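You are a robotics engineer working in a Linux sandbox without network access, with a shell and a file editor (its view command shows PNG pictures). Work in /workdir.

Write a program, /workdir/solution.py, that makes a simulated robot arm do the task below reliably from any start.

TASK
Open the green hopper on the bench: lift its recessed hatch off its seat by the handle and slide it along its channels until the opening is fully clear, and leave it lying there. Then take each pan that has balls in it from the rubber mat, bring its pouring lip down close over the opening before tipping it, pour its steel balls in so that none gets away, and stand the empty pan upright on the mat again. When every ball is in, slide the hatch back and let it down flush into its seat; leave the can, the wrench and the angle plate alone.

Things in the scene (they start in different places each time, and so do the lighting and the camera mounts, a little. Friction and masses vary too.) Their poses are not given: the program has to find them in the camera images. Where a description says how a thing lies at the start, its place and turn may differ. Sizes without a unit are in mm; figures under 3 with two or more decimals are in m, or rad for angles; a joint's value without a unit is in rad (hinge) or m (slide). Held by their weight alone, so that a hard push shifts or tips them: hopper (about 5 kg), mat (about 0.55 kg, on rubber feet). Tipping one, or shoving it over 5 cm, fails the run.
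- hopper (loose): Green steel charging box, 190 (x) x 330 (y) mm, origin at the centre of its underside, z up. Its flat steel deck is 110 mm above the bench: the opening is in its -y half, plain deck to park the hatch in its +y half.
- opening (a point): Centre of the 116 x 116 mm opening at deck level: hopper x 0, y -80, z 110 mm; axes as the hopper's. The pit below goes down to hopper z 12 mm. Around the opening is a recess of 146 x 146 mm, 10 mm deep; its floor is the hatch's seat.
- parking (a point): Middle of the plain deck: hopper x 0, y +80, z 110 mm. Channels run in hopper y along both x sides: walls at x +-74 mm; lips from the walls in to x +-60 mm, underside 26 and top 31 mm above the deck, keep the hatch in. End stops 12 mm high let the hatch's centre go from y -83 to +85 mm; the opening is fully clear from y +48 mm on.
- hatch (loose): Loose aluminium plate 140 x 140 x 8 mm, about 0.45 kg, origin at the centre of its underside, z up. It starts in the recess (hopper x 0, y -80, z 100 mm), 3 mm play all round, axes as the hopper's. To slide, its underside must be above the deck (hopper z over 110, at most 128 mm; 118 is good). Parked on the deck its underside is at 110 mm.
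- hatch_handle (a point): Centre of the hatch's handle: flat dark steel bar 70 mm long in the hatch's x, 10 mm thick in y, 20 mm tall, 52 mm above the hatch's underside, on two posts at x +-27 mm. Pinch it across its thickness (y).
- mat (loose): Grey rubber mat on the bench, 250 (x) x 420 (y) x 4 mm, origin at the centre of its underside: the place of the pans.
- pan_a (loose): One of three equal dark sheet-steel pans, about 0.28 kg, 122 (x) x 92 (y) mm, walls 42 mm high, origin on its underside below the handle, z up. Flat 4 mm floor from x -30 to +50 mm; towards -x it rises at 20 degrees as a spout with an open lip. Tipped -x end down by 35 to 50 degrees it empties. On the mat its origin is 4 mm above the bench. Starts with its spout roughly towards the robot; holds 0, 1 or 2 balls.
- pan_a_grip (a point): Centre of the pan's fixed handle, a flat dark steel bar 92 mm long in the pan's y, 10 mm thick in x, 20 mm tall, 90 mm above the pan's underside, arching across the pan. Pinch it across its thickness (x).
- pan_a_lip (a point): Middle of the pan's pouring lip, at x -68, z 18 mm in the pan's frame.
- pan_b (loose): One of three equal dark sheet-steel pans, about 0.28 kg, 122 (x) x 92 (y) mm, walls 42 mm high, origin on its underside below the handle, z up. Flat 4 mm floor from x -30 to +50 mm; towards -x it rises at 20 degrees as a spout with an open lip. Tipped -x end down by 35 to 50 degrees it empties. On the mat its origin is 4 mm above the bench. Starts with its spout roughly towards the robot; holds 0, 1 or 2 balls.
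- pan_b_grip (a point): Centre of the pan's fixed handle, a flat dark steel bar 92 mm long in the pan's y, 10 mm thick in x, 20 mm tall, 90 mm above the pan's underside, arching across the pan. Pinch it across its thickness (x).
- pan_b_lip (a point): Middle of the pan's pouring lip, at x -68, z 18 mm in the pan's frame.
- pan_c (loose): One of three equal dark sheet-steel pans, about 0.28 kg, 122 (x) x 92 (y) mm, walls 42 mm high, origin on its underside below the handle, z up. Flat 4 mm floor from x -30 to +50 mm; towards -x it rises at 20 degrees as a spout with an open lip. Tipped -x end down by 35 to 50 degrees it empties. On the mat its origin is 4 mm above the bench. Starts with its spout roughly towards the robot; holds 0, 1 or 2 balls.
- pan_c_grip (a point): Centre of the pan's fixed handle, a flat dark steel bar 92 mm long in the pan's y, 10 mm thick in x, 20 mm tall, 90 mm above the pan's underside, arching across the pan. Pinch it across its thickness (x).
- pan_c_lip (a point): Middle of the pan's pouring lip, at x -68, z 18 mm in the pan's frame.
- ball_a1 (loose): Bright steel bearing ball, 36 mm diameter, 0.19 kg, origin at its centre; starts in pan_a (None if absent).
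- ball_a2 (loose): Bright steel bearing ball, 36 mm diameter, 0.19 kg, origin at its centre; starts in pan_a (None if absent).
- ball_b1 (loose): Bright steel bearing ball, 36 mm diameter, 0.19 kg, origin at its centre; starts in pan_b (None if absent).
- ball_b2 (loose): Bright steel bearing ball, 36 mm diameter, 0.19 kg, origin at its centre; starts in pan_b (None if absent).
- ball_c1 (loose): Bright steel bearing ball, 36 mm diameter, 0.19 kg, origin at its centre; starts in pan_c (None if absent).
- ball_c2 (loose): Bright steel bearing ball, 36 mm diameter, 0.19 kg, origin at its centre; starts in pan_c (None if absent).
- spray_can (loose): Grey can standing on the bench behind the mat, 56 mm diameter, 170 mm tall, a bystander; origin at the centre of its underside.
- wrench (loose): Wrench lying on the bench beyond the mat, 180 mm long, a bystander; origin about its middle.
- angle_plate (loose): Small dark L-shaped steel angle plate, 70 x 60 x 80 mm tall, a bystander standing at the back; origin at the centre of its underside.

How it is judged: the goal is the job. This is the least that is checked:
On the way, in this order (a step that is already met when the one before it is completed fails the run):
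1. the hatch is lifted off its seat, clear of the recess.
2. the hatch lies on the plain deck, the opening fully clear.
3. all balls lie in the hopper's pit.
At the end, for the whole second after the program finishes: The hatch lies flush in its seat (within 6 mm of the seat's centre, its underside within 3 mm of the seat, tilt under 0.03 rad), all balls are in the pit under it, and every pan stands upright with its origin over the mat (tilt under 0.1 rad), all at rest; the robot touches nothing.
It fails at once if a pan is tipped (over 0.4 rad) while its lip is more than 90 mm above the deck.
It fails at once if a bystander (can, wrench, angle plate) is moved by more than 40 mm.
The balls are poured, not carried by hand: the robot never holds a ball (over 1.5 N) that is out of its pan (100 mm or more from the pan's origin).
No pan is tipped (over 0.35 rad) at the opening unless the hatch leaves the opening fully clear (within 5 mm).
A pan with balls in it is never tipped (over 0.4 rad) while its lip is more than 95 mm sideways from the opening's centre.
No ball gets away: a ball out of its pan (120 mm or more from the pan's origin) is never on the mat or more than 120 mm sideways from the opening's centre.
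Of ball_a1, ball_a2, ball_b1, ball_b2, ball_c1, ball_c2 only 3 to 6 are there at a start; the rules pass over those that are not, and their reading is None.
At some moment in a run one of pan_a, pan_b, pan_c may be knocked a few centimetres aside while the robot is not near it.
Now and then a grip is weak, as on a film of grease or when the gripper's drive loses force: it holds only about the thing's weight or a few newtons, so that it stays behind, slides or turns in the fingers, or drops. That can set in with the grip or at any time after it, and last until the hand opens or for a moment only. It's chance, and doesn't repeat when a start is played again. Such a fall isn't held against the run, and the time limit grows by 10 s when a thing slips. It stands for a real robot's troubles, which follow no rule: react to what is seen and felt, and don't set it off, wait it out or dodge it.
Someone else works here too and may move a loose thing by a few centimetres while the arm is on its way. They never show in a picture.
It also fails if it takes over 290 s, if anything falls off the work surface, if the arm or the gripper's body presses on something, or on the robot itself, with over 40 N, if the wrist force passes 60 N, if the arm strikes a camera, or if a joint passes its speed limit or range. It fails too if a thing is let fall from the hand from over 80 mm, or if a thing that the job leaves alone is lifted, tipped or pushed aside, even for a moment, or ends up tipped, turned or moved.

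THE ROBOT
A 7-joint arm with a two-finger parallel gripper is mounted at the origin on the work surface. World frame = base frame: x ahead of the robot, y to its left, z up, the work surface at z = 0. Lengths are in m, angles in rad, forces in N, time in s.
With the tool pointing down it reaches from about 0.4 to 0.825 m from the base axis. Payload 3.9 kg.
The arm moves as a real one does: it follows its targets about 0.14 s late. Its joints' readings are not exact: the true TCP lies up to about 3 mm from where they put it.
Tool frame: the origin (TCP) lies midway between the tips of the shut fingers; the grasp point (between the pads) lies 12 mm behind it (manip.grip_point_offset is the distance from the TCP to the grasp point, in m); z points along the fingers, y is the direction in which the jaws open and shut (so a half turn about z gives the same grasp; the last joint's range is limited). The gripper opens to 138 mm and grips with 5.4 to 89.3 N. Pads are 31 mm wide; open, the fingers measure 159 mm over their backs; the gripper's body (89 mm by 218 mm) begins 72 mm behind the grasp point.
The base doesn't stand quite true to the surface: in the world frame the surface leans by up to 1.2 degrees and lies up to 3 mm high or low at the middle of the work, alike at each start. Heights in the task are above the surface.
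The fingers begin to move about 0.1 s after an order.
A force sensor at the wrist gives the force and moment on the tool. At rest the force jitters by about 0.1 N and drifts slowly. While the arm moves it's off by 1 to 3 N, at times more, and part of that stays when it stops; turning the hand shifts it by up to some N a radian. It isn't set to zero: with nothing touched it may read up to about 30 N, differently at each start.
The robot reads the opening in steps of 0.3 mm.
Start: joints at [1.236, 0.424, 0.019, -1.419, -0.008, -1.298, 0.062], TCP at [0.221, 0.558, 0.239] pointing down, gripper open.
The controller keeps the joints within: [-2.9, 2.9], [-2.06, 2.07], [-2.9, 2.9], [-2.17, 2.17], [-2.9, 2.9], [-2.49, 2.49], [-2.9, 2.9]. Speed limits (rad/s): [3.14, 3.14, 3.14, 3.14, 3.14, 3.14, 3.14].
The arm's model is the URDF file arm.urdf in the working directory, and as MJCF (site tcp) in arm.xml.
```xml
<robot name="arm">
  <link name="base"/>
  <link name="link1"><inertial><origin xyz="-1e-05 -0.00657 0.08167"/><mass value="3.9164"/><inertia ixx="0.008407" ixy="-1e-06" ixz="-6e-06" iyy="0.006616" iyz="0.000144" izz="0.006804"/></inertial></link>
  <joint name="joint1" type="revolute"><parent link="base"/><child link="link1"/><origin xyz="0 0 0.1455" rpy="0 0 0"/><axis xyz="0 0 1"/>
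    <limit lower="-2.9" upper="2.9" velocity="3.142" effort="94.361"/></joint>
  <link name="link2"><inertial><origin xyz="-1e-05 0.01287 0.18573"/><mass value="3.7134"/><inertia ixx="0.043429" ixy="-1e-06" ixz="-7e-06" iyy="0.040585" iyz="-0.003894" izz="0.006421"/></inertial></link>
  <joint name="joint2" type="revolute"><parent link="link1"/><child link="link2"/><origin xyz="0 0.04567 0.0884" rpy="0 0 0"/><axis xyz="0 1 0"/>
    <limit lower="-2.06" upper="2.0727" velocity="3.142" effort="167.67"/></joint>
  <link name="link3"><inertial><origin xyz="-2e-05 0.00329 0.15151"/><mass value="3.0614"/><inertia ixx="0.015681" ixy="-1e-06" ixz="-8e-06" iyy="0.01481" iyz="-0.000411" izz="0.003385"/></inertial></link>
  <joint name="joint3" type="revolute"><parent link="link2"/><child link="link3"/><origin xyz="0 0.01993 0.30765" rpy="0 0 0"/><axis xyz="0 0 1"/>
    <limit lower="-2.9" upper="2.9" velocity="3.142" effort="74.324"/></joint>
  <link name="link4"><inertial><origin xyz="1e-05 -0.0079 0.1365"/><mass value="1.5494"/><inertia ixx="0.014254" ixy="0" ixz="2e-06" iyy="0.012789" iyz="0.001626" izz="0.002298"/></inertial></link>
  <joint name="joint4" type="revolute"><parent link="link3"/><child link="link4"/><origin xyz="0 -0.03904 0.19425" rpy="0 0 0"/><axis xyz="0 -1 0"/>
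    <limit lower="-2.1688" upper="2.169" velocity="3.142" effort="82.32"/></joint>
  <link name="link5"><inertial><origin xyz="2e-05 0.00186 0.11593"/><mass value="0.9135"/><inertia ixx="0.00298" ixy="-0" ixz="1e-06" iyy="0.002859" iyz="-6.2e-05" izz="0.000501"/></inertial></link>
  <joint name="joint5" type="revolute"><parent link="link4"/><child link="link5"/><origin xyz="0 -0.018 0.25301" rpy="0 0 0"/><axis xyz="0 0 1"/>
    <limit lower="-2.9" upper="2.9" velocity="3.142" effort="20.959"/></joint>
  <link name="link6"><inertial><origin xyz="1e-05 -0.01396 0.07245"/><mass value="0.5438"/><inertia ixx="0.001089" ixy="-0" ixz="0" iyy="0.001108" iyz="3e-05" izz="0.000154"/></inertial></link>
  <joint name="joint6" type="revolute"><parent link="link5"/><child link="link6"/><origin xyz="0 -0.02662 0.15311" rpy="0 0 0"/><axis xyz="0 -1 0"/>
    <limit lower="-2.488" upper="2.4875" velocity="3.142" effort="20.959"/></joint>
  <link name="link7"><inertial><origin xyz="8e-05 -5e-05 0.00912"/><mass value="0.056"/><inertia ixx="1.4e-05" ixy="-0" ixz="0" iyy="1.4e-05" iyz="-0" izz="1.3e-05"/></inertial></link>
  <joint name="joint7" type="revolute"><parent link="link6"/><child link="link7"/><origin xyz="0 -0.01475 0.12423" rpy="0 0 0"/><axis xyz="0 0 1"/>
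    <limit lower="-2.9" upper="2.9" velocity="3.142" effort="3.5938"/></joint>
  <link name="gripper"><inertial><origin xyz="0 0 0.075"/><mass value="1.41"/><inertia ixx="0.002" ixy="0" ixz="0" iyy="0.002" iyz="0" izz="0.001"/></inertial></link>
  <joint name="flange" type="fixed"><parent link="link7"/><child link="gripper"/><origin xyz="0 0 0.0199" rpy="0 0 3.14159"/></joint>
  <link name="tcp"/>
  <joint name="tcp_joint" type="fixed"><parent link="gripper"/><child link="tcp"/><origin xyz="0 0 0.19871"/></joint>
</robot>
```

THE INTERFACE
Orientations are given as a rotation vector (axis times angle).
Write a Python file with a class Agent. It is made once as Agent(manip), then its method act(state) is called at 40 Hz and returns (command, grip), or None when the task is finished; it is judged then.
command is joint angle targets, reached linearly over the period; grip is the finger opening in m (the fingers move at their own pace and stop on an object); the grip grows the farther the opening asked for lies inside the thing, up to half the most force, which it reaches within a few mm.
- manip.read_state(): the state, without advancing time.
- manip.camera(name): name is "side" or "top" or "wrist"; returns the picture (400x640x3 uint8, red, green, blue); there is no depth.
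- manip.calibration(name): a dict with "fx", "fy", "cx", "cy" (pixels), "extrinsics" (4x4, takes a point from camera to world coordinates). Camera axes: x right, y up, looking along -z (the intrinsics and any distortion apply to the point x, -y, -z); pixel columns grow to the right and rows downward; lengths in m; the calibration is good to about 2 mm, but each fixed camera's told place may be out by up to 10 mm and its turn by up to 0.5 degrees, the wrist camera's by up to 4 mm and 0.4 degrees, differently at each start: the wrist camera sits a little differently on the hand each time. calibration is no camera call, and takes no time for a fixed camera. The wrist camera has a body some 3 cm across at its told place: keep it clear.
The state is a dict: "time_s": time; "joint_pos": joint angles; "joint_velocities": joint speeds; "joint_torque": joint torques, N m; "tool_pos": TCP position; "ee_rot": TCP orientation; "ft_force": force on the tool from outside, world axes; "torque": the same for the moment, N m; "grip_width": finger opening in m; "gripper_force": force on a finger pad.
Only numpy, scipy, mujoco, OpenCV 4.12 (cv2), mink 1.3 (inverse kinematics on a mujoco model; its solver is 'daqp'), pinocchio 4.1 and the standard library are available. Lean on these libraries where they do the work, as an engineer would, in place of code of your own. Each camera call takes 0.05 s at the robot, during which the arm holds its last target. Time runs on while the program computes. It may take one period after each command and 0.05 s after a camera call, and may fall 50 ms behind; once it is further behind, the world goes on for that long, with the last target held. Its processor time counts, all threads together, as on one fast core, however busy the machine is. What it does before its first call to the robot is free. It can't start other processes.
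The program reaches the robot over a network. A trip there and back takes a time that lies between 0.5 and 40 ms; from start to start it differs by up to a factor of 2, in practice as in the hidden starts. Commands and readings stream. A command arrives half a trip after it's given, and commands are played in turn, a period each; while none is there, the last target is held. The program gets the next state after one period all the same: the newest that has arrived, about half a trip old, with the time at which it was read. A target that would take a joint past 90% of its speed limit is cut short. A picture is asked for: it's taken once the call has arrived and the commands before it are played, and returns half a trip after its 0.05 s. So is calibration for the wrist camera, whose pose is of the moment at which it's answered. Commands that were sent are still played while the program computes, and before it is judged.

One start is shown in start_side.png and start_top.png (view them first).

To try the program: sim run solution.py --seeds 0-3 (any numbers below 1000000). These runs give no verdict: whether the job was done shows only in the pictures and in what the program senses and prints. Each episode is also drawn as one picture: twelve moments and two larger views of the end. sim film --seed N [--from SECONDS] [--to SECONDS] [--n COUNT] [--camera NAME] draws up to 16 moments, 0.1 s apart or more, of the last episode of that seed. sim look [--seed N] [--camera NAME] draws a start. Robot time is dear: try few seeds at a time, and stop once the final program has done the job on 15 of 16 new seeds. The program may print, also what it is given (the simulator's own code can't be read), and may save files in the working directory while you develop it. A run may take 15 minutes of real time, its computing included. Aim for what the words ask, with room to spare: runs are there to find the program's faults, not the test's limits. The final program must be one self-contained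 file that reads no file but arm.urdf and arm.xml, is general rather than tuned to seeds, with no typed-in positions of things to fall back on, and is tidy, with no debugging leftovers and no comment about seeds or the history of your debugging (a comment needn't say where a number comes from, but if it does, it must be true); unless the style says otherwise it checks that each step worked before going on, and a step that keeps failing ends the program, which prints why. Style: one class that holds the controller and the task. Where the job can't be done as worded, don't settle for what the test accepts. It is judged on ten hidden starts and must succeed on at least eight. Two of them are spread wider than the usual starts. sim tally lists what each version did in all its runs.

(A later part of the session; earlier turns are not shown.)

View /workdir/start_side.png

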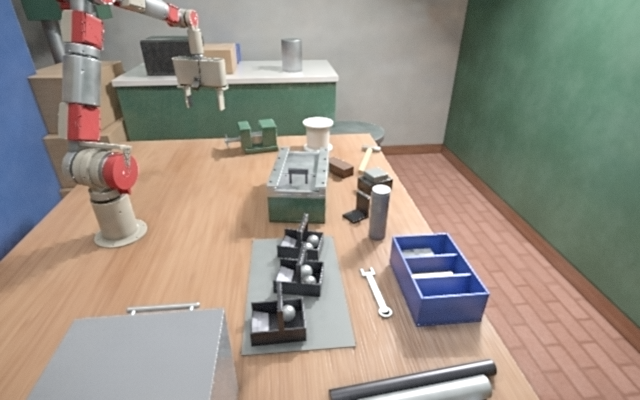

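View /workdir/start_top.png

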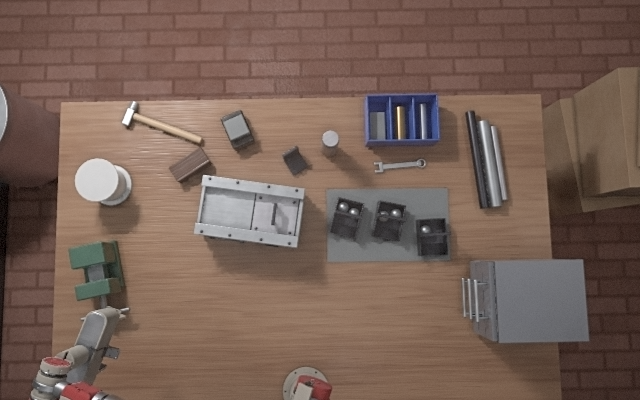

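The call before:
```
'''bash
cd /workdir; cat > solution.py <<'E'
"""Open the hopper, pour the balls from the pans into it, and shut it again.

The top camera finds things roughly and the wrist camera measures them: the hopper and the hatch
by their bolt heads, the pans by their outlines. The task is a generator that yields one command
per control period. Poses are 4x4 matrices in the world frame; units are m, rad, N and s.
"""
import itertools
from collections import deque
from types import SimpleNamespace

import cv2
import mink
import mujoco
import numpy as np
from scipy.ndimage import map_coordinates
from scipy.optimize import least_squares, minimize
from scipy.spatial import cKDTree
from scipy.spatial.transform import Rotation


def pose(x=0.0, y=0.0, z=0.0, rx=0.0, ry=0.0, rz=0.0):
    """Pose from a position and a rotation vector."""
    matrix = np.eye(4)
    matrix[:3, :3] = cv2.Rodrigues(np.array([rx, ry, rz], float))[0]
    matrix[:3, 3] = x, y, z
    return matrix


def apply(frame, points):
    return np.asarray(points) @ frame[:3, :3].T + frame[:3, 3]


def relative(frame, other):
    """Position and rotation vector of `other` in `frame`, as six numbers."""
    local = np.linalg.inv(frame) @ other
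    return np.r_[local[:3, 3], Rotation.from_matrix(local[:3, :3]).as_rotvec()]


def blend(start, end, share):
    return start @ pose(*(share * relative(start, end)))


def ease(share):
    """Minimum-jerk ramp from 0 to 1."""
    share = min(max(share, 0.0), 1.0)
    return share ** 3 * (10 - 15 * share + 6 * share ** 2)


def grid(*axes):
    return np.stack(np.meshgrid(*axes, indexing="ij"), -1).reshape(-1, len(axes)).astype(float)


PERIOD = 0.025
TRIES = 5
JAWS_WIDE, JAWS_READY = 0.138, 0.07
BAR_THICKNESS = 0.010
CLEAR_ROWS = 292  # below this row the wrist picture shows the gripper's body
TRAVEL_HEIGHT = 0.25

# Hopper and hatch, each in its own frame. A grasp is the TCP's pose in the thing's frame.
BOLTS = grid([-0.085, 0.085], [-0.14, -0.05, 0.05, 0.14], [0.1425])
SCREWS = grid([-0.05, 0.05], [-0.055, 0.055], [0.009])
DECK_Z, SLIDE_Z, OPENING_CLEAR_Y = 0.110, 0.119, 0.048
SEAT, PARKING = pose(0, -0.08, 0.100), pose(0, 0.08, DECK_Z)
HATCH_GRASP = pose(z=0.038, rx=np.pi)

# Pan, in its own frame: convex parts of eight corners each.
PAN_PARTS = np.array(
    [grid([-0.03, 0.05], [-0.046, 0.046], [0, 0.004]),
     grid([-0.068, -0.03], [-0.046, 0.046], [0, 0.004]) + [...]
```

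View /workdir/dev/m.png

View /workdir/dev/m1.png

```text
[0.5586 0.549  0.5287] 1 8 3 [0.1605 0.2836 0.2513]
[0.6098 0.5466 0.4951] 2 8 3 [0.3302 0.3149 0.2608]
[0.6304 0.6288 0.603 ] 3 8 3 [0.2249 0.3472 0.2602]
[0.614  0.5852 0.5274] 4 8 3 [0.2406 0.3588 0.2749]
[0.5662 0.5453 0.5424 0.2593 0.2219] 7 8 3 [0.3505 0.2962 0.1956]
[0.5768 0.5693 0.5258] 8 8 3 [0.1173 0.2174 0.2512]
[0.5963 0.5942 0.5167 0.509 ] 9 8 3 [0.3092 0.37   0.2134]
[0.621  0.5535 0.5281 0.2462] 10 8 3 [0.2598 0.442  0.3036]
[0.583  0.57   0.5405] 11 8 3 [0.3296 0.4018 0.3412]
[0.5352 0.4879 0.4644] 12 8 3 [0.2038 0.3961 0.2952]
[0.5766 0.5134 0.4114 0.2187] 13 8 3 [0.2925 0.4281 0.3063]
[0.6196 0.5147 0.4148 0.3549 0.2619] 14 8 3 [0.3348 0.4251 0.3182]
[0.4596 0.4316 0.3251 0.311  0.2471 0.1885] 15 8 3 [0.2156 0.4885 0.2178]
[0.5751 0.5095 0.5078 0.2255] 16 8 3 [0.2285 0.2408 0.2014]
[0.4973 0.4595 0.3896 0.3046 0.2588] 17 8 3 [0.1393 0.2448 0.1944]
[0.5601 0.5228 0.3407 0.3389 0.2527] 18 8 3 [0.342  0.2713 0.2363]
[0.5411 0.5363 0.4517 0.2499 0.1662] 19 8 3 [0.1757 0.3431 0.2025]
[0.609  0.6072 0.5809] 20 8 3 [0.3267 0.3295 0.2338]
[0.4736 0.46   0.3826 0.3463 0.225 ] 21 8 3 [0.2558 0.336  0.2355]
[0.435  0.403  0.4001 0.2691] 22 8 3 [0.2267 0.4488 0.3132]
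[0.6178 0.545  0.5046 0.4625] 23 8 3 [0.2358 0.4295 0.3201]
[0.5356 0.5194 0.4853 0.4755] 24 8 3 [0.2521 0.2752 0.2678]
[0.5545 0.4699 0.4426 0.2436 0.1794] 25 8 3 [0.391  0.2556 0.2249]
[0.5966 0.5629 0.5479] 26 8 3 [0.1631 0.2416 0.2616]
7 [ 0.653   0.1562  0.      0.      0.     -0.1634]
6 [ 0.6552  0.1545  0.      0.      0.     -0.1671]
7 [ 0.6544  0.1591  0.      0.      0.     -0.1641]
7 [ 0.653   0.1558  0.      0.      0.     -0.1666]
[ 0.6571  0.1546 -0.0023 -0.0126 -0.0122 -0.1668] [ 0.0001 -0.0001 -0.0074 -0.0135 -0.0111 -0.    ] [array([-0.0003,  0.0027,  0.0014,  0.    ,  0.0003, -0.0024]), array([-0.0006, -0.0039, -0.0024, -0.0054, -0.0007, -0.0016])]
True True [ 0.     -0.0786  0.1016  0.0253  0.0001 -0.0012]
True False [ 0.     -0.0786  0.1016  0.0253  0.0001 -0.0012]
True True [ 0.     -0.0793  0.1003  0.0116 -0.     -0.0039]
True True [ 0.0003 -0.0786  0.1004  0.0199  0.      0.0002]
[0.6059 0.5555 0.5154] [0.4703] 0 True [ 0.0058  0.001   0.      0.     -0.     -0.0274] 0.7642691135406494 0.13150620460510254
[0.4266] 1 True [ 0.0058  0.002  -0.     -0.     -0.     -0.0053] 0.6699435710906982 0.10515618324279785
[0.6774] 2 True [ 0.0065  0.0006  0.     -0.     -0.      0.009 ] 0.7013251781463623 0.12545037269592285
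[0.3685] 0 True [ 0.0043  0.0033 -0.      0.     -0.     -0.0322] 0.6497659683227539 0.12060427665710449
[0.3832] 1 True [ 0.0026  0.0108  0.     -0.     -0.     -0.0195] 0.5448713302612305 0.07404565811157227
[0.3112] 0 False [ 0. -0. -0. -0. -0. -0.] 0.5242023468017578 0.08570337295532227
[0.4619] 0 True [ 0.004  -0.002   0.     -0.     -0.     -0.0498] 0.6303691864013672 0.08145594596862793
[0.4091] 1 True [ 0.0021  0.011   0.     -0.     -0.     -0.0286] 0.581477165222168 0.07473945617675781
[0.5016] 1 True [ 0.0036 -0.0038  0.     -0.     -0.      0.0022] 0.6136221885681152 0.07445907592773438
[0.3002] 2 False [ 0.  0.  0. -0. -0. -0.] 0.48618650436401367 0.07721805572509766
cab [ 0.4255 -0.5799  0.2066] [ 0.4213 -0.5805  0.2068]
```

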